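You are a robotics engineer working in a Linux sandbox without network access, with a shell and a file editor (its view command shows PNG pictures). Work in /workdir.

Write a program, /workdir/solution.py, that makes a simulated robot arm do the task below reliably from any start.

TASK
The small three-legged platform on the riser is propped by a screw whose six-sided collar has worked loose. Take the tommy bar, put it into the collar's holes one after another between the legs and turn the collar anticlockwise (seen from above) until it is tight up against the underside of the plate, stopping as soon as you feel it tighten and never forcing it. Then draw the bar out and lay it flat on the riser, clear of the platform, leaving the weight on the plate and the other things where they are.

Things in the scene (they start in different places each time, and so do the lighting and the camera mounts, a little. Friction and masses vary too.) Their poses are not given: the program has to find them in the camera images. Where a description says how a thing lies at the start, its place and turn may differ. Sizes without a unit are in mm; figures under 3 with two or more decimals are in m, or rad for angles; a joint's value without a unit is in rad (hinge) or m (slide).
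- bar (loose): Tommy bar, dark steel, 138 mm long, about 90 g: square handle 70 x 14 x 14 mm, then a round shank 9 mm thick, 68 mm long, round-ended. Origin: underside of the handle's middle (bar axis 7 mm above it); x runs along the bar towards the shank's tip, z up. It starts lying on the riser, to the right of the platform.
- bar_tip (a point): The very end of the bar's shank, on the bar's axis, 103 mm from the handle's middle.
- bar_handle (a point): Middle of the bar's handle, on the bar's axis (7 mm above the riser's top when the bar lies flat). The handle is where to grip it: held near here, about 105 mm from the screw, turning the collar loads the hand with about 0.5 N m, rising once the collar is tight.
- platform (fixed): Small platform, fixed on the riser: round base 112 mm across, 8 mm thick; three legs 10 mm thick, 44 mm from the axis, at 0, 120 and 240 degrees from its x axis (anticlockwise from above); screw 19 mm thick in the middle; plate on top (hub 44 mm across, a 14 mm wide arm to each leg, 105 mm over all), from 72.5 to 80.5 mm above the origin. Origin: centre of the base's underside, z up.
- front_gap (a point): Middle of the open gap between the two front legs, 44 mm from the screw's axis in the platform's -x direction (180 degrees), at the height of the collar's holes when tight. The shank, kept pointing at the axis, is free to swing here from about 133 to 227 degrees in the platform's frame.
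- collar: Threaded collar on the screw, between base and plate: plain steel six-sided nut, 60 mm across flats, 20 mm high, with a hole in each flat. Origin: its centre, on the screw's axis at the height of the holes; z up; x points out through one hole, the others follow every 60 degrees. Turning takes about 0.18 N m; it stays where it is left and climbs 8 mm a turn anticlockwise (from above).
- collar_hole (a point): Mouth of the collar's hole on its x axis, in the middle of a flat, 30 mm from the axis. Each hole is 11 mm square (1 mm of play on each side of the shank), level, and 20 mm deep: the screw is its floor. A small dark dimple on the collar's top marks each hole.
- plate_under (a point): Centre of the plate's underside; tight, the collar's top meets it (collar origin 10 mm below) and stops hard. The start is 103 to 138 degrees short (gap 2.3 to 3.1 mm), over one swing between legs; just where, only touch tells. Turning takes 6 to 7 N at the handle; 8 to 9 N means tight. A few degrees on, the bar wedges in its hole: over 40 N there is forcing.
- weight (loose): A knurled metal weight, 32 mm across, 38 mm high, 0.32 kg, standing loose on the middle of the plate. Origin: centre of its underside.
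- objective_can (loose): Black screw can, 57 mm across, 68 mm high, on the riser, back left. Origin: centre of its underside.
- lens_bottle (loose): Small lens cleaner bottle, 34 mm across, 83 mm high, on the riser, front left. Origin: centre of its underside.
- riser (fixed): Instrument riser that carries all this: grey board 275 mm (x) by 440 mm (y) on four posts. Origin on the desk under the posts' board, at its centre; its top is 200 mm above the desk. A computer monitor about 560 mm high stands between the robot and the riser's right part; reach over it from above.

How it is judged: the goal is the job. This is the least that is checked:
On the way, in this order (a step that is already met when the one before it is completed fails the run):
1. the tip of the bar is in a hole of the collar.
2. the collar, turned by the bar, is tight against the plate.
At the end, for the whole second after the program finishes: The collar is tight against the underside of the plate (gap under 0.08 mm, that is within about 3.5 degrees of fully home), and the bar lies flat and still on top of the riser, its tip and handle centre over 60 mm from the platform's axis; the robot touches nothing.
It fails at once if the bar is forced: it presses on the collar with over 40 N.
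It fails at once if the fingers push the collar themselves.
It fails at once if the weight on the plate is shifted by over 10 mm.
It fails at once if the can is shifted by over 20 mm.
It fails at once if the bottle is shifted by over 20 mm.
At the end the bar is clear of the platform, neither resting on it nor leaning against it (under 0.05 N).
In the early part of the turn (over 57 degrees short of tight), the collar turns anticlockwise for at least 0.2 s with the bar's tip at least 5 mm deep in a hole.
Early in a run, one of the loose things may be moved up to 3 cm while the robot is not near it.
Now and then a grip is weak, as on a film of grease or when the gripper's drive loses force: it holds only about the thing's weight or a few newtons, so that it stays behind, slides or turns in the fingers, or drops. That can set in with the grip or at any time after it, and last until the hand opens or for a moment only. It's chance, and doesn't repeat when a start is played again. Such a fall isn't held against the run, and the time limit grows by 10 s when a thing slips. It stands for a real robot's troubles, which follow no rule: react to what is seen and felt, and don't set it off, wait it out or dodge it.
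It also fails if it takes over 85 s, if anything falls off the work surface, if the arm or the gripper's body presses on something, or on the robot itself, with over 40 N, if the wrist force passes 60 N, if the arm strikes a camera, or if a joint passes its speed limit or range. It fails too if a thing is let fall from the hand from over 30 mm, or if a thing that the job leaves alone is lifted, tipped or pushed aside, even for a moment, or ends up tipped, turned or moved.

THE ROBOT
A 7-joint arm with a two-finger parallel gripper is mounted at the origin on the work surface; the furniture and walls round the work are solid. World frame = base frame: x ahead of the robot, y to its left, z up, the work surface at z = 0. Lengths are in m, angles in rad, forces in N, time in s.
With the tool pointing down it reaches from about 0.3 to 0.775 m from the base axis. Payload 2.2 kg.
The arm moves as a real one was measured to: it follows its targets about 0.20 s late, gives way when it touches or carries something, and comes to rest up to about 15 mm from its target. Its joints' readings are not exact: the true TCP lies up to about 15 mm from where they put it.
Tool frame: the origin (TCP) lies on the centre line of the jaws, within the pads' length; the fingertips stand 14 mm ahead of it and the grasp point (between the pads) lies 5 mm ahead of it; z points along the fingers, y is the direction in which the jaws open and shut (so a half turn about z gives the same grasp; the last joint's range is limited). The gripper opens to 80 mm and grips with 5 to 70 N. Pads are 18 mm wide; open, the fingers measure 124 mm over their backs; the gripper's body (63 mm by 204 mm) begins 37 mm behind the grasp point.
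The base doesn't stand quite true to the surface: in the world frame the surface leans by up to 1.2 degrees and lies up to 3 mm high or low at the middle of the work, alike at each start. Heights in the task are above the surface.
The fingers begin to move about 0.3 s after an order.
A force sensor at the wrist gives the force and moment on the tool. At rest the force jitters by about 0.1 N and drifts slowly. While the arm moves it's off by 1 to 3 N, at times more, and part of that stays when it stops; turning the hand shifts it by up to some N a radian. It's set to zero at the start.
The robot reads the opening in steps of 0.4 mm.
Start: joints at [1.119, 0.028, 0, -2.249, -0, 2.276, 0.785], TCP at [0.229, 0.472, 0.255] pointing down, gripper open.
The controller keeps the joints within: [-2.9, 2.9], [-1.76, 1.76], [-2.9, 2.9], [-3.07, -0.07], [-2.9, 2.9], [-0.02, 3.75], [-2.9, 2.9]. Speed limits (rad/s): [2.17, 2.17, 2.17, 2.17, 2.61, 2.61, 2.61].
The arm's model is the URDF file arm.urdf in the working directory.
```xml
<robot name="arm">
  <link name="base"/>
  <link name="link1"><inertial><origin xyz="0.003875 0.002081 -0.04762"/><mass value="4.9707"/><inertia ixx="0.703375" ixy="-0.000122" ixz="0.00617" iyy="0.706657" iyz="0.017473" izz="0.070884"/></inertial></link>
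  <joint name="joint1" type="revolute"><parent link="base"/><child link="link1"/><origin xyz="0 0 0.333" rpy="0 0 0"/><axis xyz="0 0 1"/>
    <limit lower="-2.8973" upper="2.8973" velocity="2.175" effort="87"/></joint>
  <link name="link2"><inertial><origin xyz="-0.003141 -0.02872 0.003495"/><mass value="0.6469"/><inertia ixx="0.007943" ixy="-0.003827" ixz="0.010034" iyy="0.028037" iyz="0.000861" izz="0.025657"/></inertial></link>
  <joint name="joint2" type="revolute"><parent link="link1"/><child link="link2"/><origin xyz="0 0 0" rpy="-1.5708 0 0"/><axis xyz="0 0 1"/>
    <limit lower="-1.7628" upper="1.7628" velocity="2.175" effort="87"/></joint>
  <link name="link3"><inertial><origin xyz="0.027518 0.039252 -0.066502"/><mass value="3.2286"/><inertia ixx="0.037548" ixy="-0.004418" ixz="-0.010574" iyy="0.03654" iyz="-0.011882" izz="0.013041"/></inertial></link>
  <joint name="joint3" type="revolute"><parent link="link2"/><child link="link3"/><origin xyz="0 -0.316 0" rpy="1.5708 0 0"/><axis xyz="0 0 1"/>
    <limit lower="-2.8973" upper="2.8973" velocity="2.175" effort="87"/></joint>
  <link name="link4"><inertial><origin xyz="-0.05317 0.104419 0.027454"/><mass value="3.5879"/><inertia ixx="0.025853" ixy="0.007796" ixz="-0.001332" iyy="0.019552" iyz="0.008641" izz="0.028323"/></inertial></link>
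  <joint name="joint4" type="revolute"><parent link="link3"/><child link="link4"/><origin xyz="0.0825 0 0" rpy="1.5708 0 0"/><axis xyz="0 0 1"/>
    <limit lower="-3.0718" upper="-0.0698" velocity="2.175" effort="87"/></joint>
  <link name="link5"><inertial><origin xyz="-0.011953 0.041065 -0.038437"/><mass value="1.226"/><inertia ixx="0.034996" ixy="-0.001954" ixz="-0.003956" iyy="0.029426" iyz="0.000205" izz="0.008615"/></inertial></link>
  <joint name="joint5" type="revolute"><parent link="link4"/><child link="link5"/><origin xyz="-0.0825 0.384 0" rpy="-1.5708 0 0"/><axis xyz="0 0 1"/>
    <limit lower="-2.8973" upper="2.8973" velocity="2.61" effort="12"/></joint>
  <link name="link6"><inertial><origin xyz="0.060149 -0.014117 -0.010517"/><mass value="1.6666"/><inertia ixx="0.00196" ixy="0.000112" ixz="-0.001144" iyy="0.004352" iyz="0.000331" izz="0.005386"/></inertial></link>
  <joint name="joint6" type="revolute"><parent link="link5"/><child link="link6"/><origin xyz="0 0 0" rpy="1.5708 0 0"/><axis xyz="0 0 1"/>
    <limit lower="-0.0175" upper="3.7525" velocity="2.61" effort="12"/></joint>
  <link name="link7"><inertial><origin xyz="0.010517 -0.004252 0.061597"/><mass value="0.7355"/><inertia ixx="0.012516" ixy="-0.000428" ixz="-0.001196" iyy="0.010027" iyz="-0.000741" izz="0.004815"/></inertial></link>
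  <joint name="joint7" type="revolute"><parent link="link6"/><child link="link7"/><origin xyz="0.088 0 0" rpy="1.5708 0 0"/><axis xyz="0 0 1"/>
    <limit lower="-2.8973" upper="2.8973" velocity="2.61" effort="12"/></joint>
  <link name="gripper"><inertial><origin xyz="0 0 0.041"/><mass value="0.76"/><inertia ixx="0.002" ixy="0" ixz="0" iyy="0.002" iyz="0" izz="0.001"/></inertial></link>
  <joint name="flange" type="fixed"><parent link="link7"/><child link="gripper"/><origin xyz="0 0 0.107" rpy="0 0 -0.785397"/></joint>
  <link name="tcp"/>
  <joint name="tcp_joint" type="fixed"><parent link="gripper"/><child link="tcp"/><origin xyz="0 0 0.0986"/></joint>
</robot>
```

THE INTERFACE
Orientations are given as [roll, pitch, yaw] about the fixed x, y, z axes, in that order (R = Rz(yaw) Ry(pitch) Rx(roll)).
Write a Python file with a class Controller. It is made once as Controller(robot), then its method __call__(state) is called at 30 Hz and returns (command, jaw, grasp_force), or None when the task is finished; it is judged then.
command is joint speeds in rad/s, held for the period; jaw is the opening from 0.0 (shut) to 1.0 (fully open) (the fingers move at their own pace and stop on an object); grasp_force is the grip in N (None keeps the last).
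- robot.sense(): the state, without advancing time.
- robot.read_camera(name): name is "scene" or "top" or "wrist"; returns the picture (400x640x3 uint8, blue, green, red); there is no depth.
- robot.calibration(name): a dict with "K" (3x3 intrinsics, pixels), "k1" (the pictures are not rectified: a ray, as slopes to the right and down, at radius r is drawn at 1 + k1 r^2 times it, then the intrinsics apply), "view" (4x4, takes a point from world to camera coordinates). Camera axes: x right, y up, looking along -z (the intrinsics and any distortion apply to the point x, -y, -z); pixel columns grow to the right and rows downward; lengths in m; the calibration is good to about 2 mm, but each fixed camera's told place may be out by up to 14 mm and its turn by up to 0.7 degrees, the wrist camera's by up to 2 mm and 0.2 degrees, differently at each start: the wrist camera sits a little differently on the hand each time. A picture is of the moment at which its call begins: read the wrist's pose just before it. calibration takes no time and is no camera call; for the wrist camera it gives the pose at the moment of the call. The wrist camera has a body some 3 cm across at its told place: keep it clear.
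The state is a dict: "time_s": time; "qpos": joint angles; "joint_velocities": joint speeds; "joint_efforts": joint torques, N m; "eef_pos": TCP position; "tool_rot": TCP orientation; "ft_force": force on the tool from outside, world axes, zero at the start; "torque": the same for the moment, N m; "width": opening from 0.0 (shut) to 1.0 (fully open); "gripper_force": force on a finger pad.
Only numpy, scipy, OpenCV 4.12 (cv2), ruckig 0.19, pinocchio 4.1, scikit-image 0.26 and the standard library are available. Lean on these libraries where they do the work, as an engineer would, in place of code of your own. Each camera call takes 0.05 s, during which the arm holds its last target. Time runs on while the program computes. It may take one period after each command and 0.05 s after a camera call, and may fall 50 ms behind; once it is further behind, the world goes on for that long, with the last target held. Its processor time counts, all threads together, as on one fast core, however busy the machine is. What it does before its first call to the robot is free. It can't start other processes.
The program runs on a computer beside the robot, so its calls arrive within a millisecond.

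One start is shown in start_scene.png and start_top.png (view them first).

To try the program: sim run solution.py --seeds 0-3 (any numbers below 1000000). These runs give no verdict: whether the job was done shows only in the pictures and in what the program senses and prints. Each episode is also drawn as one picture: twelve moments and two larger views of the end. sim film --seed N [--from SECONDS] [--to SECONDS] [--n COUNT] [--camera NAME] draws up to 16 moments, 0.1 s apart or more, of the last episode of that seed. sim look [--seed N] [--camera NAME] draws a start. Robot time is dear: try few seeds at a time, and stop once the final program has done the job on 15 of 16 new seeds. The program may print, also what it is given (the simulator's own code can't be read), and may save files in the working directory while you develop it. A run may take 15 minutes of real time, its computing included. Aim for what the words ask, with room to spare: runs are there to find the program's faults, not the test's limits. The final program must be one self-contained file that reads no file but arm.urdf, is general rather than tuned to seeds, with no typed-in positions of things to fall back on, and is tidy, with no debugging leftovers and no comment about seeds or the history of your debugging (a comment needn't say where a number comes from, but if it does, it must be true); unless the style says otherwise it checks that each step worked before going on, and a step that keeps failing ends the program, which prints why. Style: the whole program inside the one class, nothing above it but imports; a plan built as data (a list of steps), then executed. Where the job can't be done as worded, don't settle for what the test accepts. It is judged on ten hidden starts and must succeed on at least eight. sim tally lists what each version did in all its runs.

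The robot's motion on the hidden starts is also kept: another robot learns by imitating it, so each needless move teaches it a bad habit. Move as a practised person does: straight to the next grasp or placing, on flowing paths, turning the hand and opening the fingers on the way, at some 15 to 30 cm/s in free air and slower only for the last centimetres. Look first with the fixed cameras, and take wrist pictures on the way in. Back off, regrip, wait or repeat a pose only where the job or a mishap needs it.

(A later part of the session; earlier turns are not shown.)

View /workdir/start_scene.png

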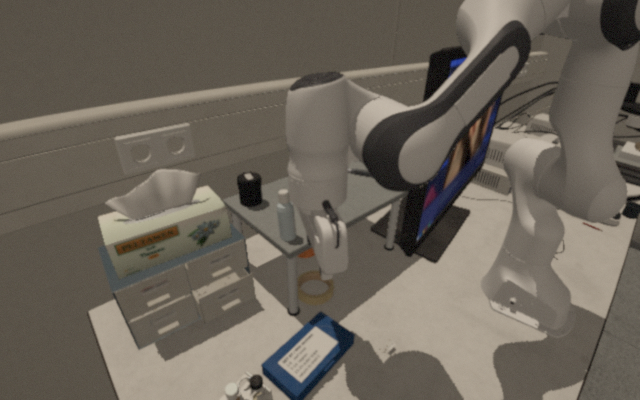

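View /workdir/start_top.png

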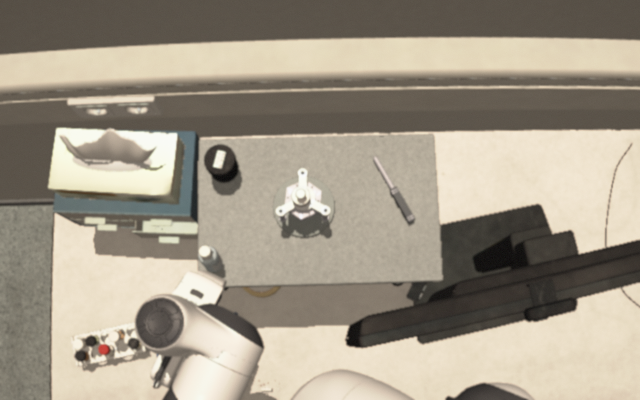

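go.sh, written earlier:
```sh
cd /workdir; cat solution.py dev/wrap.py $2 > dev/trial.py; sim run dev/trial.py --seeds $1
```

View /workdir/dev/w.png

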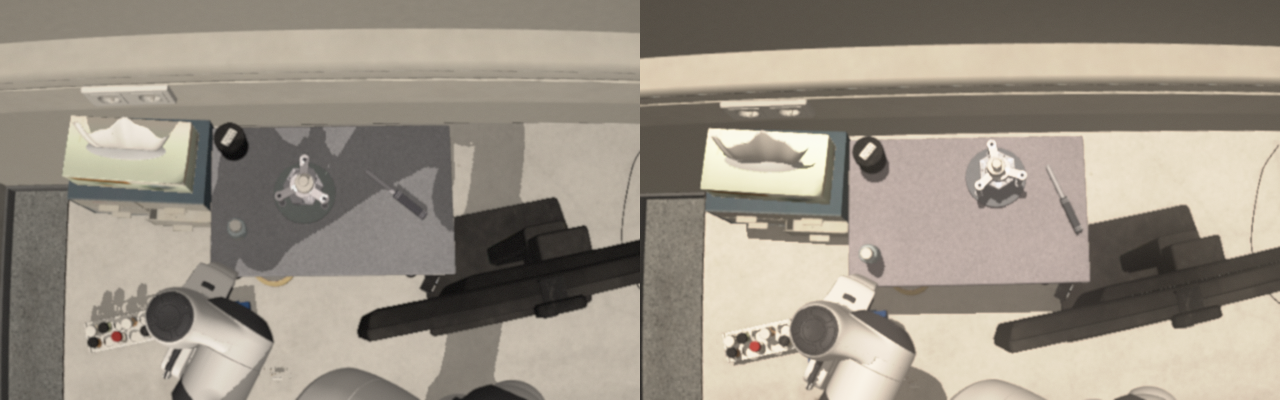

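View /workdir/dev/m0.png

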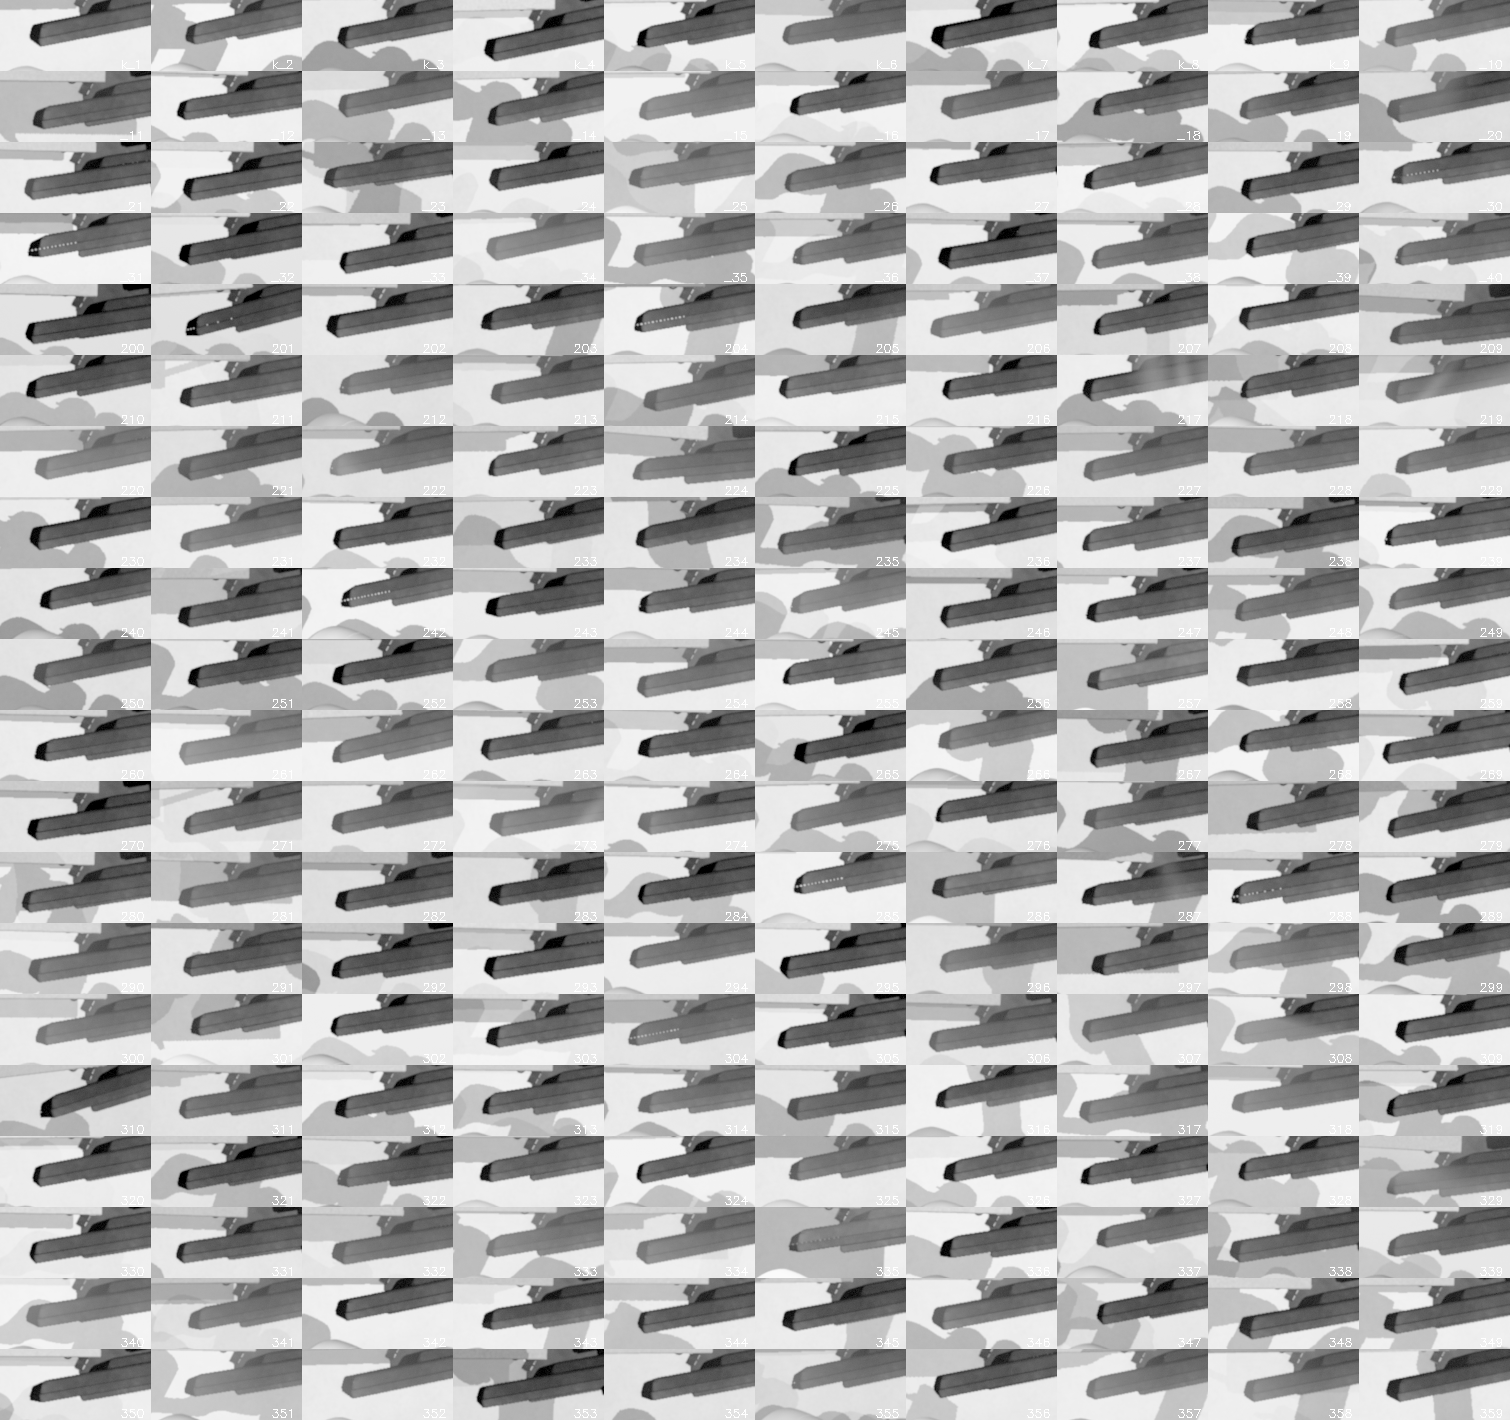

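```bash
cd /workdir && cp dev/starts2.pkl dev/starts_old.pkl && cat > dev/e55.py <<'EOF'
from dev.ed import Ed
e=Ed()
e.between('    def _find_monitor(self','''    @staticmethod
    def _round_about''','''    def _find_monitor(self, view):
        """The left end and the direction of the monitor's middle line, at the height of the wrist.

        The monitor is the blackest thing to the right. Its face is followed from there, as glare may lighten the end.
        """
        centre = self._under_camera(view, self.RISER_TOP + 0.25)
        image, seen, to_work = self._plan_view(view, centre - [0, 0.25, 0], (0.25, 0.15), 0.002)
        image = cv2.GaussianBlur(image, (0, 0), 1)
        black = np.percentile(image[seen > 0], 8)
        mask = cv2.morphologyEx(np.uint8((image < black + 0.5) & (seen > 0)), cv2.MORPH_OPEN, np.ones((9, 9)))
        labels = cv2.connectedComponents(mask)[1]
        darkness = np.bincount(labels.ravel(), np.maximum(black + 0.3 - image, 0).ravel())
        mask = labels == 1 + darkness[1:].argmax()
        rows = np.nonzero(mask.any(axis=1))[0]
        face = to_work(mask.argmax(axis=1)[rows], rows)
        slope, x = siegelslopes(face[:, 0], face[:, 1] - centre[1] + 0.1)

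        image, _, to_work = self._plan_view(view, np.r_[x, centre[1] - 0.1, centre[2]], (0.2, 0.034), 0.002,
                                            np.arctan2(1, slope))
        image = cv2.medianBlur(image, 5)
        body = np.median(image[2:10], axis=0)
        end = 100 + np.argmax(body[100:] > np.maximum.accumulate(body[94:-6]) + 0.25)
        cols = np.arange(end - 95, end - 17)
        face = to_work(cols, 8 + np.argmax(image[8:, cols] > body[cols] + 0.3, axis=0))
        left = to_work(end, 6)[1] - 0.01
        slope, x = np.polyfit(face[:, 1] - left, face[:, 0], 1)
        way = -np.array([slope, 1]) / np.hypot(slope, 1)
        return np.array([x, left]) + self.MONITOR_HALF * np.array([-way[1], way[0]]), way

    def _find_duct(self, view, behind):
        """The x of the cable duct's face; the duct's top shows as a light band that ends sharply at the wall."""
        centre = np.r_[behind[0] + 0.19, behind[1], self.RISER_TOP + self.DUCT_TOP]
        image, _, to_work = self._plan_view(view, centre, (0.16, 0.04), 0.002)
        profile = np.median(image, axis=0)
        band = np.minimum(np.roll(profile, 3), np.roll(profile, 15))
        wall = 40 + (band - np.maximum(np.roll(profile, -3), np.roll(profile, 35)))[40:-10].argmax()
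        wall += np.gradient(profile)[wall - 5:wall + 6].argmin() - 5
        return to_work(wall, 0)[0] - self.DUCT_DEPTH

''')
e.rep("from scipy.optimize import approx_fprime, least_squares\n","from scipy.optimize import approx_fprime, least_squares\nfrom scipy.stats import siegelslopes\n")
e.rep('''        self.duct = self._find_duct(view, bar[0][1]) - self.axis[0]
''','')
e.rep('''        bar = self._find_bar(view, self.axis + [0, -0.17, self.BAR_HALF], 0.14)
''','''        self.duct = self._find_duct(view, self.axis - [0, 0.18, 0]) - self.axis[0]
        bar = self._find_bar(view, self.axis + [self.duct - 0.13, -0.18, self.BAR_HALF], 0.13)
''')
e.rep('''        """The bar lying level at the height of centre, as a dark strip that a thin line continues.
''','''        """The bar lying level within reach of centre, as a dark strip that a thin line continues.
''')
e.rep("def _find_bar(self, view, centre, half)","def _find_bar(self, view, centre, reach)")
e.rep("(half + 0.09, half + 0.02), step, heading)","(reach + 0.09, reach + 0.02), step, heading)")
e.rep('''        step, best = 0.002, (0.3, None)
''','''        step, best = 0.002, (0.3, None)
        n = round(reach / step)
        within = np.hypot(*np.mgrid[-n:n + 1, -n:n + 1]) <= n
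''')
e.rep("(seen > 0))[10:-10, 45:-45]","(seen > 0))[10:-10, 45:-45] * within")
e.rep("20), 0.25, to_work)","20), 0.35, to_work)")
e.rep('''        return self._peak(np.pad(score[13:-13, 13:-13], 13), 0.45, to_work)''','''        return self._peak(np.pad(score[13:-13, 13:-13], 13), 0.8, to_work)''')
e.save()
s=open('dev/a58.py').read()
s=s.replace("b=c._find_bar(v,c.axis+[0,-.17,.007],.14)","du=c._find_duct(v,c.axis-[0,.18,0]);b=c._find_bar(v,c.axis+[du-c.axis[0]-.13,-.18,.007],.13)").replace("    du=c._find_duct(v,b[0][1])\n","").replace("c.cs<.35 or c.cs2>.2 or c.bs<.6 or c.bs2>c.bs-.15","c.cs<.45 or c.bs<.85")
s+='''
for a,b in zip(pickle.load(open('dev/starts_old.pkl','rb')),out):
    if np.abs(a[2][0]-b[2][0]).max()>.004 or abs(a[2][1]-b[2][1])>.1: print('bar',a[0],a[2][0]*1e3,b[2][0]*1e3,b[2][1])
    if np.abs(a[4][0]-b[4][0]).max()>.005 or abs(a[4][1][0]-b[4][1][0])>.04: print('mon',a[0],(b[4][0]-a[4][0])*1e3,(b[4][0]+b[1][15:17])*1e3,100*a[4][1],100*b[4][1])
    if abs(a[5]-b[5])>.005: print('duct',a[0],(b[5]-b[4][0][0])*1e3,1e3*(b[5]-a[5]))
np.set_printoptions(precision=1)
print(np.percentile([[*(1e3*(b[4][0]-a[4][0])),100*(b[4][1][0]-a[4][1][0])] for a,b in zip(pickle.load(open('dev/starts_old.pkl','rb')),out)],[5,50,95],axis=0))
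'''
open('dev/a58.py','w').write(s)
EOF
python -m dev.e55; python -m dev.a58
```

```text
pics/look_4.png can 1.11 0.01 bottle 0.69 0.66
pics/look_20.png can 0.86 0.18 bottle 0.85 0.75
dev/looks/274.png can 0.42 0.06 bottle 0.94 0.75
dev/looks/279.png can 0.88 0.13 bottle 0.75 0.66
dev/looks/313.png can 0.77 0.07 bottle 0.80 0.75
dev/looks/315.png can 0.85 0.01 bottle 0.83 0.76
[[ 42.   1.  69.  65.   3.]
 [ 63.   1.  87.  71.   3.]
 [ 91.   7.  93.  75.   3.]
 [109.  23.  95.  78.   4.]
 [117.  39.  97.  88.   6.]]
mon pics/look_20.png [-5.  5.] [221. 240.] [ 19. -98.] [ 21. -98.]
bar pics/look_33.png [   5. -157.    7.] [  13. -152.    7.] 0.6108652381980155
mon pics/look_34.png [-2.  5.] [232. 228.] [ 20. -98.] [ 20. -98.]
duct dev/looks/205.png 382.7596186128653 217.69315918366965
mon dev/looks/220.png [ -54. -179.] [221. 224.] [   4. -100.] [ 17. -99.]
mon dev/looks/222.png [-5.  7.] [233. 237.] [   5. -100.] [   7. -100.]
bar dev/looks/229.png [ -49. -253.    7.] [ -48. -249.    7.] 0.7853981633974483
bar dev/looks/233.png [  23. -205.    7.] [  17. -208.    7.] 0.5235987755982987
bar dev/looks/239.png [-130. -124.    7.] [  27. -183.    7.] 0.34906585039886595
mon dev/looks/250.png [-2.  5.] [231. 228.] [ 20. -98.] [ 20. -98.]
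bar dev/looks/252.png [  18. -146.    7.] [  21. -142.    7.] 0.7853981633974483
bar dev/looks/258.png [  16. -207.    7.] [   7. -211.    7.] 0.34906585039886595
bar dev/looks/271.png [ -10. -184.    7.] [  -1. -181.    7.] 0.17453292519943275
mon dev/looks/274.png [-4.  7.] [220. 227.] [ 13. -99.] [ 15. -99.]
mon dev/looks/308.png [-15.  80.] [225. 236.] [ 11. -99.] [ 16. -99.]
duct dev/looks/310.png 391.0121445195359 -8.912638813167728
mon dev/looks/318.png [-4.  7.] [233. 246.] [   9. -100.] [  10. -100.]
bar dev/looks/335.png [ -17. -249.    7.] [ -11. -247.    7.] 0.5235987755982987
bar dev/looks/358.png [ -50. -207.    7.] [ -55. -204.    7.] 0.6108652381980155
mon dev/looks/359.png [-1.  5.] [224. 240.] [ 19. -98.] [ 20. -98.]
[[-3.7  0.8 -0.7]
 [-2.4  2.7  0.4]
 [-0.7  4.8  1.7]]
```

```bash
cd /workdir && cat > dev/e56.py <<'EOF'
from dev.ed import Ed
e=Ed()
e.rep("end = 100 + np.argmax(body[100:]","end = 99 + np.argmax(body[100:]")
e.rep("to_work(cols, 8 + np.argmax(","to_work(cols, 7 + np.argmax(")
e.rep('''        """The least gap between the balls and the gripper's body, its fingers and the wrist camera."""
        middles = np.array([[0, 0, -0.077], [0, 0, -0.009], [0.076, -0.009, -0.078]])
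        halves = np.array([[0.0315, 0.102, 0.045], [0.011, opening / 2 + 0.022, 0.023], [0.016, 0.016, 0.016]])
''','''        """The least gap between the balls and the gripper's body, its fingers, their tips and the wrist camera."""
        middles = np.array([[0, 0, -0.077], [0, 0, -0.016], [0, 0, 0.007], [0.076, -0.009, -0.078]])
        halves = np.array([[0.0315, 0.102, 0.045], [0.011, opening / 2 + 0.022, 0.016],
                           [0.01, opening / 2 + 0.013, 0.007], [0.016, 0.016, 0.016]])
''')
e.save()
EOF
python -m dev.e56; python -m dev.a58 | tail -3
cat > dev/a63.py <<'EOF'
import pickle,sys,time,numpy as np
np.set_printoptions(precision=0,suppress=True,linewidth=220)
src=open('solution.py').read()
if 'room[best]' not in src: src=src.replace("fine[last[best]]))","fine[last[best]],room[best]))").replace("self.last_heading = max(","self.last_heading,self.room = max(")
else: src=src.replace("        if room < -0.","        self.room=room\n        if room < -0.")
g={};exec(src,g);C=g['Controller']
R=[]
for f,cal,bar,loose,mon,duct in pickle.load(open('dev/starts2.pkl','rb')):
    c=C(None);c.cal=cal.copy();c.loose=loose;c.bar=bar
    c.cal[15:17]=.5*(np.array([.213,.211])-mon[0])+.5*np.array([.599-duct,.211-mon[0][1]])
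    c.monitor=np.array([.213,.211])-c.axis[:2],np.array([np.sin(.11),-np.cos(.11)]);c.duct=.599-c.axis[0]
    try:
        gr,op=c._choose_place(c.bar)
        c.goal=gr;P=c._pose(gr);c._choose_swing();pl,_=c._choose_place(c.bar,gr['hold'])
    except Exception as e: print(f,e,getattr(c,'room',None),{k:v*1e3 for k,v in loose.items()});continue
    H=np.linspace(c.first_heading,c.last_heading,9);m=min(c._swing_room(h,np.zeros((0,4))) for h in H)
    R.append((c.room,'%s %s yaw %.0f bar %s %.0f grip %.0f open %.0f mon %.0f hand %.0f | lean,first,last %s room %.1f (mon %.1f) can %s bottle %s'%(f[-7:-4],c.axis[:2]*1e3,np.degrees(cal[18]),bar[0][:2]*1e3,np.degrees(bar[1]),gr['hold'][0]*1e3,op*1e3,1e3*c._monitor_room(P),1e3*c._hand_room(P,op,np.vstack(c._balls())),np.degrees([c.lean,c.lean_from,c.first_heading,c.last_heading]),c.room*1e3,m*1e3,1e3*loose['can'],1e3*loose.get('bottle',0)),c._monitor_room(P),c._hand_room(P,op,np.vstack(c._balls())),c._monitor_room(c._pose(pl))))
for r in sorted(R):
    if r[0]<.008 or min(r[2:])<.005: print(r[1],'laymon %.0f'%(1e3*r[4]))
EOF
python -m dev.a63
```

```text
[[-1.7 -1.2 -0.7]
 [-0.2  0.7  0.5]
 [ 1.6  2.9  1.8]]
dev/looks/208.png there is no room for the hand at the bar's place None {'can': array([ 86., 178.]), 'bottle': array([-66., 177.])}
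275 [489. 356.] yaw -6 bar [ -36. -275.] 25 grip 88 open 40 mon 17 hand 46 | lean,first,last [  0.   0. -48.  33.] room -28.3 (mon 46.6) can [-119.  -31.] bottle [-124.   54.] laymon 17
338 [508. 362.] yaw 4 bar [ -70. -281.] 30 grip 88 open 40 mon 20 hand 65 | lean,first,last [  0.   0. -38.  44.] room -28.3 (mon 62.9) can [-122.   46.] bottle [-101.  -53.] laymon 20
268 [504. 312.] yaw 3 bar [ -85. -177.] 15 grip 88 open 40 mon 47 hand 46 | lean,first,last [  0.   0. -18.  43.] room -22.0 (mon 34.8) can [-102.   58.] bottle [-134.  129.] laymon 47
234 [449. 342.] yaw -1 bar [ -18. -221.] 35 grip 88 open 40 mon 41 hand 66 | lean,first,last [  0.   0. -22.  39.] room -11.1 (mon 11.3) can [79. 86.] bottle [-116.   74.] laymon 41
335 [466. 314.] yaw -1 bar [ -11. -247.] 30 grip 88 open 40 mon 11 hand 48 | lean,first,last [  0.   0. -23.  38.] room -10.4 (mon 5.7) can [75. 87.] bottle [-112.   77.] laymon 11
319 [502. 357.] yaw -2 bar [ -43. -236.] 10 grip 88 open 40 mon 34 hand 33 | lean,first,last [ 26. -10. -44.  17.] room -10.1 (mon 104.1) can [-93. -76.] bottle [-145.   87.] laymon 34
229 [499. 365.] yaw -1 bar [ -48. -249.] 45 grip 88 open 40 mon 37 hand 37 | lean,first,last [  0.   0. -43.  39.] room -9.9 (mon 58.2) can [ -32. -103.] bottle [-145.   31.] laymon 37
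209 [437. 319.] yaw -11 bar [  25. -181.] 30 grip 88 open 40 mon 44 hand 36 | lean,first,last [  0.   0. -33.  28.] room -9.3 (mon 0.3) can [108.  81.] bottle [-82.  90.] laymon 44
232 [486. 325.] yaw -3 bar [ -69. -248.] 30 grip 88 open 40 mon 22 hand 86 | lean,first,last [  0.   0. -25.  36.] room -6.0 (mon 26.4) can [48. 95.] bottle [-90.  80.] laymon 22
329 [488. 201.] yaw 11 bar [ -33. -123.] 20 grip 88 open 46 mon 15 hand 8 | lean,first,last [ 44. -25. -31.  30.] room -5.3 (mon -5.6) can [ 18. 172.] bottle [-150.  212.] laymon 15
342 [489. 320.] yaw -5 bar [ -47. -162.] 30 grip 88 open 40 mon 56 hand 27 | lean,first,last [  0.   0. -26.  35.] room -4.0 (mon 26.2) can [ 44. 100.] bottle [-147.   90.] laymon 56
222 [458. 334.] yaw 12 bar [ -13. -209.] 30 grip 88 open 40 mon 41 hand 48 | lean,first,last [  0.   0. -10.  51.] room -2.6 (mon 11.2) can [64. 87.] bottle [-120.   61.] laymon 41
220 [499. 202.] yaw 14 bar [ -74. -136.] 25 grip 88 open 40 mon 14 hand 26 | lean,first,last [  0.   0. -28.  53.] room -0.9 (mon -0.9) can [ 30. 224.] bottle [-146.  224.] laymon 14
345 [492. 319.] yaw -4 bar [ -79. -214.] 30 grip 88 open 40 mon 36 hand 84 | lean,first,last [  0.   0. -26.  36.] room -0.5 (mon 28.8) can [-64. 101.] bottle [-133.   90.] laymon 36
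_35 [450. 222.] yaw 13 bar [ -30. -127.] 15 grip 96 open 46 mon 28 hand 12 | lean,first,last [ 44. -25. -29.  32.] room 2.4 (mon 2.3) can [ 80. 150.] bottle [-116.  189.] laymon 28
242 [471. 320.] yaw -4 bar [ -17. -219.] 25 grip 88 open 40 mon 27 hand 45 | lean,first,last [  0.   0. -26.  35.] room 3.1 (mon 12.3) can [56. 91.] bottle [-87.  93.] laymon 27
294 [488. 319.] yaw -1 bar [ -24. -178.] 20 grip 88 open 40 mon 43 hand 21 | lean,first,last [  0.   0. -23.  39.] room 4.7 (mon 24.7) can [ 35. 110.] bottle [-144.   89.] laymon 43
_19 [451. 350.] yaw -6 bar [  19. -206.] 30 grip 88 open 40 mon 45 hand 33 | lean,first,last [  0.   0. -28.  33.] room 5.4 (mon 22.0) can [75. 75.] bottle [-109.  107.] laymon 45
210 [449. 256.] yaw 6 bar [ 36. -99.] 50 grip 114 open 62 mon 41 hand 4 | lean,first,last [ 35. -25. -36.  27.] room 14.9 (mon 14.8) can [ 46. 171.] bottle [-116.  158.] laymon 41
```

```bash
cd /workdir && cat > dev/e57.py <<'EOF'
from dev.ed import Ed
e=Ed()
e.rep("self.lean, self.lean_from, self.hole, self.misses = 0.0, 0.0, None, 0","self.roll, self.lean, self.lean_from, self.hole, self.misses = 0.0, 0.0, 0.0, None, 0")
e.rep("0.45 * max(lean - np.radians(35), 0)","0.45 * max(self.roll + lean - np.radians(35), 0)")
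e.rep('''        height = self._hole_height() if height is None else height
        return dict(aim=self.axis + [0, 0, height], heading=heading, back=back, lean=self.lean, roll=0.0, pitch=0.0)
''','''        aim = self.axis + [0, 0, self._hole_height() if height is None else height]
        return dict(aim=aim, heading=heading, back=back, lean=self.lean, roll=self.roll, pitch=0.0)
''')
e.rep("roll = self._tilt(self.lean, self.hole)[0] + rolled","roll = self.roll + self._tilt(self.lean, self.hole)[0] + rolled")
e.between("    def _choose_swing(self)","    def _transfer(",'''    def _choose_swing(self):
        """The hand's tilt and the range of the hole's headings that keep clear of the monitor, can and bottle."""
        headings = self.cal[self.YAW] + np.linspace(self.SWING[0], self.SWING[1] - self.HOLE_LAG, 11)
        fine = np.linspace(headings[0], headings[-1], 41)
        first, last = np.triu_indices(len(fine), np.searchsorted(fine - fine[0], self.HOLE_STEP + np.radians(1)))
        balls, choices = self._balls()[1], []
        upright = [(0, 0, 0), *itertools.product([0], (15, 26, 35, 44), (-25, -10)), (0, 15, 3), (0, 26, 3)]
        to_the_right = [(roll, lean - roll, -20) for roll in (-18, -32) for lean in (0, 15, 26)]
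        for tilts in (upright, to_the_right):
            for tilt in np.radians(tilts):
                self.roll, self.lean, self.lean_from = tilt
                rooms = np.interp(fine, headings, [self._swing_room(heading, balls) for heading in headings])
                room = np.array([rooms[i:j + 1].min() for i, j in zip(first, last)])
                merit = 2 * np.minimum(room, 0.012) + 0.01 * (fine[last] - fine[first]) - 0.01 * self.lean ** 2
                best = merit.argmax()
                choices.append((merit[best], room[best], *tilt, fine[first[best]], fine[last[best]]))
            _, room, self.roll, self.lean, self.lean_from, self.first_heading, self.last_heading = max(choices)
            if room > 0.008:
                return
        if room < -0.008:
            raise self.Impasse("the can, the bottle or the monitor leaves no room to swing the bar from hole to hole")

''')
e.save()
s=open('dev/a63.py').read()
s=s.replace('''src=src.replace("        if room < -0.","        self.room=room\\n        if room < -0.")''','''src=src.replace("            if room > 0.008","            self.room=room\\n            if room > 0.008")''').replace("np.degrees([c.lean,","np.degrees([c.roll,c.lean,").replace("r[0]<.008","r[0]<.008 or '[ -' in r[1].split('first,last')[1][:4] or '[-' in r[1].split('first,last')[1][:4]")
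open('dev/a63.py','w').write(s)
EOF
python -m dev.e57; python -m dev.a63
```

```text
dev/looks/208.png there is no room for the hand at the bar's place None {'can': array([ 86., 178.]), 'bottle': array([-66., 177.])}
dev/looks/229.png the can, the bottle or the monitor leaves no room to swing the bar from hole to hole -0.009880071555509332 {'can': array([ -32., -103.]), 'bottle': array([-145.,   31.])}
dev/looks/268.png the can, the bottle or the monitor leaves no room to swing the bar from hole to hole -0.016698348517755774 {'can': array([-102.,   58.]), 'bottle': array([-134.,  129.])}
dev/looks/275.png the can, the bottle or the monitor leaves no room to swing the bar from hole to hole -0.028342894471543048 {'can': array([-119.,  -31.]), 'bottle': array([-124.,   54.])}
dev/looks/319.png the can, the bottle or the monitor leaves no room to swing the bar from hole to hole -0.010130809758519356 {'can': array([-93., -76.]), 'bottle': array([-145.,   87.])}
dev/looks/338.png the can, the bottle or the monitor leaves no room to swing the bar from hole to hole -0.02508505104934297 {'can': array([-122.,   46.]), 'bottle': array([-101.,  -53.])}
234 [449. 342.] yaw -1 bar [ -18. -221.] 35 grip 88 open 40 mon 41 hand 66 | lean,first,last [-18.  18. -20. -22.  39.] room -7.5 (mon 11.3) can [79. 86.] bottle [-116.   74.] laymon 41
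335 [466. 314.] yaw -1 bar [ -11. -247.] 30 grip 88 open 40 mon 11 hand 48 | lean,first,last [-18.  18. -20. -23.  38.] room -5.6 (mon 5.7) can [75. 87.] bottle [-112.   77.] laymon 11
329 [488. 201.] yaw 11 bar [ -33. -123.] 20 grip 88 open 46 mon 15 hand 8 | lean,first,last [  0.  44. -25. -31.  30.] room -5.3 (mon -5.6) can [ 18. 172.] bottle [-150.  212.] laymon 15
342 [489. 320.] yaw -5 bar [ -47. -162.] 30 grip 88 open 40 mon 56 hand 27 | lean,first,last [  0.   0.   0. -26.  35.] room -4.0 (mon 26.2) can [ 44. 100.] bottle [-147.   90.] laymon 56
209 [437. 319.] yaw -11 bar [  25. -181.] 30 grip 88 open 40 mon 44 hand 36 | lean,first,last [-18.  18. -20. -33.  28.] room -2.6 (mon 0.3) can [108.  81.] bottle [-82.  90.] laymon 44
220 [499. 202.] yaw 14 bar [ -74. -136.] 25 grip 88 open 40 mon 14 hand 26 | lean,first,last [  0.   0.   0. -28.  53.] room -0.9 (mon -0.9) can [ 30. 224.] bottle [-146.  224.] laymon 14
232 [486. 325.] yaw -3 bar [ -69. -248.] 30 grip 88 open 40 mon 22 hand 86 | lean,first,last [-18.  18. -20. -25.  36.] room 0.2 (mon 26.4) can [48. 95.] bottle [-90.  80.] laymon 22
345 [492. 319.] yaw -4 bar [ -79. -214.] 30 grip 88 open 40 mon 36 hand 84 | lean,first,last [-18.  18. -20. -26.  36.] room 0.9 (mon 25.9) can [-64. 101.] bottle [-133.   90.] laymon 36
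_35 [450. 222.] yaw 13 bar [ -30. -127.] 15 grip 96 open 46 mon 28 hand 12 | lean,first,last [  0.  44. -25. -29.  32.] room 2.4 (mon 2.3) can [ 80. 150.] bottle [-116.  189.] laymon 28
222 [458. 334.] yaw 12 bar [ -13. -209.] 30 grip 88 open 40 mon 41 hand 48 | lean,first,last [-18.  18. -20. -10.  51.] room 2.7 (mon 11.2) can [64. 87.] bottle [-120.   61.] laymon 41
294 [488. 319.] yaw -1 bar [ -24. -178.] 20 grip 88 open 40 mon 43 hand 21 | lean,first,last [  0.   0.   0. -23.  39.] room 4.7 (mon 24.7) can [ 35. 110.] bottle [-144.   89.] laymon 43
242 [471. 320.] yaw -4 bar [ -17. -219.] 25 grip 88 open 40 mon 27 hand 45 | lean,first,last [-18.  18. -20. -26.  35.] room 8.9 (mon 12.3) can [56. 91.] bottle [-87.  93.] laymon 27
_19 [451. 350.] yaw -6 bar [  19. -206.] 30 grip 88 open 40 mon 45 hand 33 | lean,first,last [-18.  18. -20. -28.  33.] room 10.0 (mon 22.0) can [75. 75.] bottle [-109.  107.] laymon 45
210 [449. 256.] yaw 6 bar [ 36. -99.] 50 grip 114 open 62 mon 41 hand 4 | lean,first,last [  0.  35. -25. -36.  27.] room 14.9 (mon 14.8) can [ 46. 171.] bottle [-116.  158.] laymon 41
```

```bash
cd /workdir && cat > dev/a64.py <<'EOF'
import pickle,numpy as np
np.set_printoptions(precision=1,suppress=True,linewidth=220)
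src=open('solution.py').read().replace("        if room < -0.002 or","        print('place',taking,room,self._monitor_room(self._pose(place)),self._monitor_room(self._pose(place)),place['aim'],np.degrees(place['heading']),self.posture)\n        if room < -0.002 or")
g={};exec(src,g);C=g['Controller']
for f,cal,bar,loose,mon,duct in pickle.load(open('dev/starts2.pkl','rb')):
    if f[-7:-4] not in('208','232','234'): continue
    c=C(None);c.cal=cal.copy();c.loose=loose;c.bar=bar
    c.cal[15:17]=.5*(np.array([.213,.211])-mon[0])+.5*np.array([.599-duct,.211-mon[0][1]])
    c.monitor=np.array([.213,.211])-c.axis[:2],np.array([np.sin(.11),-np.cos(.11)]);c.duct=.599-c.axis[0]
    print(f,c.axis*1e3,bar[0]*1e3,np.degrees(bar[1]))
    try:
        gr,op=c._choose_place(c.bar);c.goal=gr;c._choose_swing();pl,_=c._choose_place(c.bar,gr['hold'])
        for h in np.linspace(c.first_heading,c.last_heading,4): c._swing_room(h,np.zeros((0,4)));print(np.round(c.posture,2).tolist())
    except Exception as e: print(e)
EOF
python -m dev.a64; sh dev/go.sh 232,234
```

```text
dev/looks/208.png [460.2 237.1 200. ] [   9.4 -110.3    7. ] 20.000000000000004
place True -0.005518439792544509 0.0250038618987408 0.02500381650017893 [0.5 0.1 0.2] 36.0 [-1.5 -1.5  1.4 -2.3  1.4  1.4 -0.5]
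there is no room for the hand at the bar's place
dev/looks/232.png [485.8 325.2 200. ] [ -69.1 -248.2    7. ] 29.999999999999993
place True 0.086393988865197 0.021599371341032896 0.02159968611358421 [0.4 0.1 0.2] 29.999999999999993 [-1.4 -1.5  1.3 -2.4  1.4  1.4 -0.4]
place False 0.086393988865197 0.021599351236470242 0.021599684878706928 [0.4 0.1 0.2] 29.999999999999993 [-1.4 -1.5  1.3 -2.4  1.4  1.4 -0.4]
[-1.02, -1.58, 1.26, -2.31, 1.68, 1.39, 0.98]
[-1.09, -1.57, 1.23, -2.27, 1.53, 1.27, 0.58]
[-1.12, -1.57, 1.23, -2.24, 1.37, 1.3, 0.18]
[-1.18, -1.56, 1.24, -2.24, 1.35, 1.32, -0.24]
dev/looks/234.png [449.1 341.7 200. ] [ -17.6 -221.3    7. ] 35.000000000000014
place True 0.06632736654662522 0.04084548382322634 0.04084576501521201 [0.4 0.1 0.2] 35.000000000000014 [-1.4 -1.5  1.4 -2.4  1.4  1.4 -0.4]
place False 0.06632736654662522 0.04084557049352453 0.04084577034660317 [0.4 0.1 0.2] 35.000000000000014 [-1.4 -1.5  1.4 -2.4  1.4  1.4 -0.4]
[-0.91, -1.59, 1.25, -2.37, 1.66, 1.39, 0.99]
[-0.98, -1.59, 1.22, -2.32, 1.49, 1.27, 0.58]
[-1.01, -1.59, 1.22, -2.3, 1.35, 1.3, 0.18]
[-1.07, -1.58, 1.22, -2.31, 1.34, 1.31, -0.25]
seed 232: ran (38.99 s, 0.09 s of it while the program computed)
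  peaks (forces smoothed over 0.04 s; joint_speed as a share of its limit): {'wrist_N': 9.94, 'joint_speed': 0.71}
  printed:
    set_out: the wrist camera has not made out the platform and the collar; recovering.
       see_bar 7.7 True [ -34.3 -248.6    7.3] 31.3 room 139
       see_bar 8.6 False [ -34.3 -248.6    7.3] 31.3 room 139
    carry: the fingers have lost their hold on the handle; recovering.
    lay_down: the bar has left the fingers; recovering.
       see_bar 11.8 True [ -33.7 -249.6    7.1] 31.3 room 140
       see_bar 12.3 True [ -33.6 -249.6    7.3] 31.4 room 140
       see_bar 12.9 True [ -33.7 -249.6    7.2] 31.5 room 140
       see_bar 37.6 True [ -34.  -248.8    7.2] 31.4 room 139
    Done: the collar is tight after 128 degrees and the bar is laid down.
    0.0_survey(0) 0.2_set_out(0) 3.4_hover(0) 6.3_approach(0) 6.4_reach(0) 9.6_grip(0) 9.8_carry(0) 10.2_lay_down(0) 10.2_let_go(0) 10.8_search(0) 11.8_approach(0) 11.9_reach(0) 13.5_grip(0) 14.2_carry(0) 16.9_insert(0) 18.0_turn(-0) 20.4_withdraw(35) 21.0_change_hole(35) 22.3_insert(35) 23.4_turn(35) 26.5_withdraw(95) 27.3_change_hole(96) 28.5_insert(96) 29.7_turn(96) 32.7_withdraw(128) 33.4_lay_down(128) 37.6_check_end(128) 37.6_check_end(128)
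    shifts 14.7:0.02,0.02 15.8:0.05,0.02 16.3:0.01,0.19 18.0:0.01,-0.11 20.4:0.03,0.02 21.0:0.01,-0.01 22.0:0.02,-0.08 23.4:0.03,-0.16 26.5:0.04,0.09 27.2:0.01,0.03 28.3:0.03,-0.03 29.7:0.05,-0.11 32.7:0.06,0.16 33.4:0.01,0.01
    collar 2.8:0[] 3.1:0[] 4.9:0[2.7,3.0,2.9] 6.3:3[-0.2,0.3,-0.5] 14.7:3[] 15.8:3[] 16.3:3[0.2] 18.0:*3[-0.0,-17.9] 20.4:*-23[1.1,0.8,1.3] 21.0:*-22[] 22.0:-22[] 23.4:*-22[0.3,0.3] 26.5:*-23[1.2,1.1,2.0] 27.2:*-22[0.6] 28.3:-21[] 29.7:*-21[-0.4,0.0] 32.7:*13[-2.2,-28.8] 33.4:*11[-0.4]
    hold [87.3 -0.2 10.5 -0.1  0. ] cal [ 0.1  0.6  0.6  0.3 -0.3  0.   1.  -0.6 -0.5 -0.5 -2.5 -0.1  0.  -0.5  0.5 10.4  0.7  0.  11.7  8.1] [484.5 330.2 200. ]
    innov 2.6:3/83.4 2.8:2/7.9 3.1:2/0.5 4.9:3/1.0 6.3:3/1.0 15.8:2/0.8 16.3:1/3.2 18.0:2/0.9 20.4:1/2.9 21.0:1/0.6 23.4:1/0.3 26.5:1/0.3 27.2:1/0.5 29.7:1/0.1 32.7:1/2.4 33.4:1/0.5
    swing [ 18.  -20.  -24.1  37. ] loose {'can': array([48.8, 96. ]), 'bottle': array([-91.1,  80.4])} monitor [215.6 211.1] [ 10.3 -99.5]
    saved 29
seed 234: ran (6.56 s, 0.14 s of it while the program computed)
  peaks (forces smoothed over 0.04 s; joint_speed as a share of its limit): {'wrist_N': 2.78, 'joint_speed': 0.73}
  printed:
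       see_bar 3.5 True [  -4.6 -215.3    6.9] 32.9 room 116
       see_bar 4.2 True [  -4.3 -215.5    6.7] 32.1 room 118
    reach: the can, the bottle or the monitor leaves no room to swing the bar from hole to hole; giving up.
    0.0_survey(0) 0.2_set_out(0) 3.5_reach(0) 5.2_reach(0)
    shifts
    collar 2.6:0[28.2,28.2,28.7,28.2] 2.8:28[-0.3,0.1,-0.1,1.0] 3.0:28[-0.1,0.4,0.4,-0.4] 3.3:28[0.2,-0.3,0.5]
    hold False cal [-0.4 -0.1 -3.  -0.3 -0.8 -2.3  2.4  0.8  0.6 -0.2 -1.4 -1.   0.2 -0.6  1.1 -4.6  6.9  0.1  2.   1. ] [457.4 335.3 200.1]
    innov 2.4:3/50.0 2.6:3/3.4 2.8:3/9.6 3.0:3/1.2 3.3:3/1.2
    swing [ 18.  -20.  -23.5  37.6] loose {'can': array([80.7, 83.5]), 'bottle': array([-114.3,   76.2])} monitor [220.6 211.5] [  9.2 -99.6]
    saved 28
seed 232 drawn, picture: /workdir/pics/film_33_232.png
seed 234 drawn, picture: /workdir/pics/film_33_234.png
2 run
```

```bash
cd /workdir && sim tally | tail -2; python - <<'EOF'
import pickle,cv2,numpy as np
np.set_printoptions(precision=1,suppress=True,linewidth=200)
log,pics,_=pickle.load(open('dev/runs/029.pkl','rb'))
for l in log:
    t=l['st']['time_s']
    if 9.3<t<10.5 or 13.4<t<14.3: print('%.2f w %.1f f %.1f'%(t,80*l['st']['width'],l['st']['gripper_force']),l['st']['ft_force'].round(1),(1e3*l['tip'][:3,3]).round(1))
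w=[p for p in pics if p['name']=='wrist'][:10];print([(round(p['st']['time_s'],1),p['st']['eef_pos'].round(3).tolist()) for p in w])
w=[w[i]['im'] for i in (0,1,2,5,6,7)]
cv2.imwrite('dev/w.png',np.vstack([np.hstack(w[:3]),np.hstack(w[3:])]))
EOF
```

View /workdir/dev/w.png

```text
version 18, dev/trial.py: 2 runs, on seeds 232,234; peak wrist force 10 N, highest fall 0 mm, largest shift of a thing to be left alone 0 mm
The program as it stands hasn't run.
9.31 w 40.1 f 0.0 [ 0.1  0.2 -0.3] [539.  133.4 209.3]
9.34 w 40.1 f 0.0 [ 0.4  0.1 -0.1] [539.1 133.3 208.6]
9.38 w 40.1 f 0.0 [0.5 0.1 0. ] [539.2 133.2 208.1]
9.41 w 40.1 f 0.0 [ 0.2  0.2 -0. ] [539.2 133.2 207.8]
9.44 w 39.0 f 0.0 [ 0.3  0.  -0.1] [539.3 133.1 207.7]
9.47 w 36.8 f 0.0 [0.3 0.2 0. ] [539.3 133.2 207.6]
9.56 w 29.4 f 0.0 [-0.   0.1  0.2] [539.2 133.2 207.3]
9.59 w 26.0 f 0.0 [-0.2  0.   0.1] [539.2 133.2 207.3]
9.62 w 22.7 f 0.0 [0.1 0.2 0.1] [539.2 133.2 207.2]
9.66 w 19.3 f 0.0 [-0.   0.1  0.1] [539.2 133.2 207.1]
9.69 w 16.0 f 0.7 [-0.2  0.5  0.6] [539.2 133.2 207.1]
9.72 w 13.4 f 70.1 [ 0.   0.1 -0.1] [539.2 133.3 207.1]
9.76 w 13.4 f 70.0 [ 0.1 -0.2  0.3] [539.2 133.3 207.1]
9.79 w 13.4 f 70.0 [-0.1 -0.1  0.5] [540.  132.2 207.4]
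9.88 w 13.4 f 70.0 [-0.  -0.   0.7] [539.9 132.2 207.4]
9.91 w 13.4 f 70.0 [-0.1 -0.1  0.8] [539.9 132.2 207.4]
9.94 w 13.8 f 22.1 [-0.   0.1  0.9] [540.  132.2 207.4]
9.97 w 13.8 f 7.0 [0.3 0.  0. ] [540.  132.2 207.4]
10.01 w 13.8 f 3.8 [ 0.   0.2 -1.1] [540.  132.2 207.6]
10.04 w 13.8 f 3.3 [ 0.5 -0.1 -1.5] [540.1 132.2 208.3]
10.07 w 13.8 f 3.2 [ 0.6 -0.1 -2.1] [540.3 132.4 209.8]
10.11 w 13.8 f 3.1 [ 0.7 -0.3 -2. ] [540.3 132.5 212.2]
10.14 w 13.8 f 3.1 [ 0.8 -0.5 -2. ] [540.3 132.6 215.5]
10.18 w 11.2 f 0.0 [ 0.3 -0.3 -1.5] [540.3 132.8 219.7]
10.21 w 5.6 f 0.0 [-0.1  0.3 -1.6] [539.5 134.  224.4]
10.24 w 3.0 f 0.0 [ 0.6 -0.3 -1. ] [539.5 134.2 230.3]
10.28 w 1.5 f 0.0 [ 0.8  0.3 -0.1] [539.5 134.3 236.8]
10.31 w 0.7 f 0.0 [0.7 0.1 0.3] [539.5 134.4 243.9]
10.34 w 0.4 f 0.0 [0.5 0.4 0.8] [539.6 134.5 251. ]
10.38 w 0.4 f 0.0 [-1.  -0.5  1. ] [539.7 134.4 257.6]
10.41 w 0.4 f 0.0 [-0.1  0.5  1.2] [539.8 134.3 263.3]
10.44 w 0.4 f 0.0 [0.1 0.2 1.5] [539.9 134.  267.7]
10.47 w 0.4 f 0.0 [ 0.3 -0.3  1.9] [539.9 133.6 270.5]
13.43 w 40.1 f 0.0 [ 0.7  0.7 -0.6] [539.8 133.1 230.9]
13.46 w 40.1 f 0.0 [-0.   0.4 -0.6] [539.8 132.9 226.8]
13.49 w 40.1 f 0.0 [-0.3  0.5 -0.2] [539.7 132.7 223.1]
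13.53 w 40.1 f 0.0 [-0.2  0.3  0.1] [539.7 132.6 219.8]
13.56 w 40.1 f 0.0 [-0.1  0.5 -0.1] [539.6 132.5 217. ]
13.59 w 40.1 f 0.0 [ 0.3  0.4 -0.2] [539.6 132.4 214.6]
13.62 w 40.1 f 0.0 [ 0.1  0.2 -0.4] [539.6 132.3 212.7]
13.66 w 40.1 f 0.0 [-0.1  0.2 -0.8] [539.6 132.3 211.2]
13.69 w 40.1 f 0.0 [ 0.   0.1 -0.6] [539.6 132.4 210. ]
13.72 w 40.1 f 0.0 [-0.   0.1 -0.4] [539.6 132.4 209.1]
13.76 w 40.1 f 0.0 [ 0.2  0.1 -0.3] [539.6 132.5 208.5]
13.79 w 40.1 f 0.0 [-0.  -0.3 -0. ] [539.6 132.5 208. ]
13.82 w 40.1 f 0.0 [ 0.1  0.  -0. ] [539.6 132.6 207.8]
13.86 w 39.0 f 0.0 [-0.1  0.1  0.2] [539.6 132.7 207.6]
13.89 w 36.8 f 0.0 [-0.2  0.1  0.1] [539.6 132.7 207.5]
13.93 w 33.8 f 0.0 [-0.2  0.3  0.2] [539.6 132.8 207.4]
13.96 w 30.8 f 0.0 [0.  0.2 0.1] [539.6 132.8 207.3]
13.99 w 27.5 f 0.0 [0.  0.2 0.1] [539.6 132.8 207.2]
14.03 w 24.5 f 0.0 [0.  0.2 0.1] [539.6 132.8 207.1]
14.06 w 21.2 f 0.0 [0.1 0.2 0.1] [539.5 132.8 207. ]
14.09 w 17.8 f 0.0 [ 0.   0.1 -0.2] [539.6 132.8 207. ]
14.12 w 14.5 f 0.0 [ 0.4 -0.   0.3] [539.6 132.8 207. ]
14.16 w 13.4 f 70.0 [-0.1  0.   0.6] [539.6 132.8 207. ]
14.19 w 13.4 f 70.0 [-0.3  0.3  0.8] [539.6 132.7 207. ]
14.22 w 13.4 f 70.0 [-0.2  0.1  0.7] [540.2 131.7 207.2]
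[(2.4, [0.361, 0.365, 0.406]), (2.6, [0.373, 0.362, 0.384]), (2.8, [0.394, 0.336, 0.357]), (3.1, [0.415, 0.279, 0.369]), (4.9, [0.449, 0.296, 0.373]), (6.3, [0.459, 0.337, 0.372]), (7.7, [0.434, 0.108, 0.358]), (8.6, [0.462, 0.084, 0.319]), (9.8, [0.465, 0.084, 0.226]), (11.8, [0.466, 0.085, 0.356])]
```

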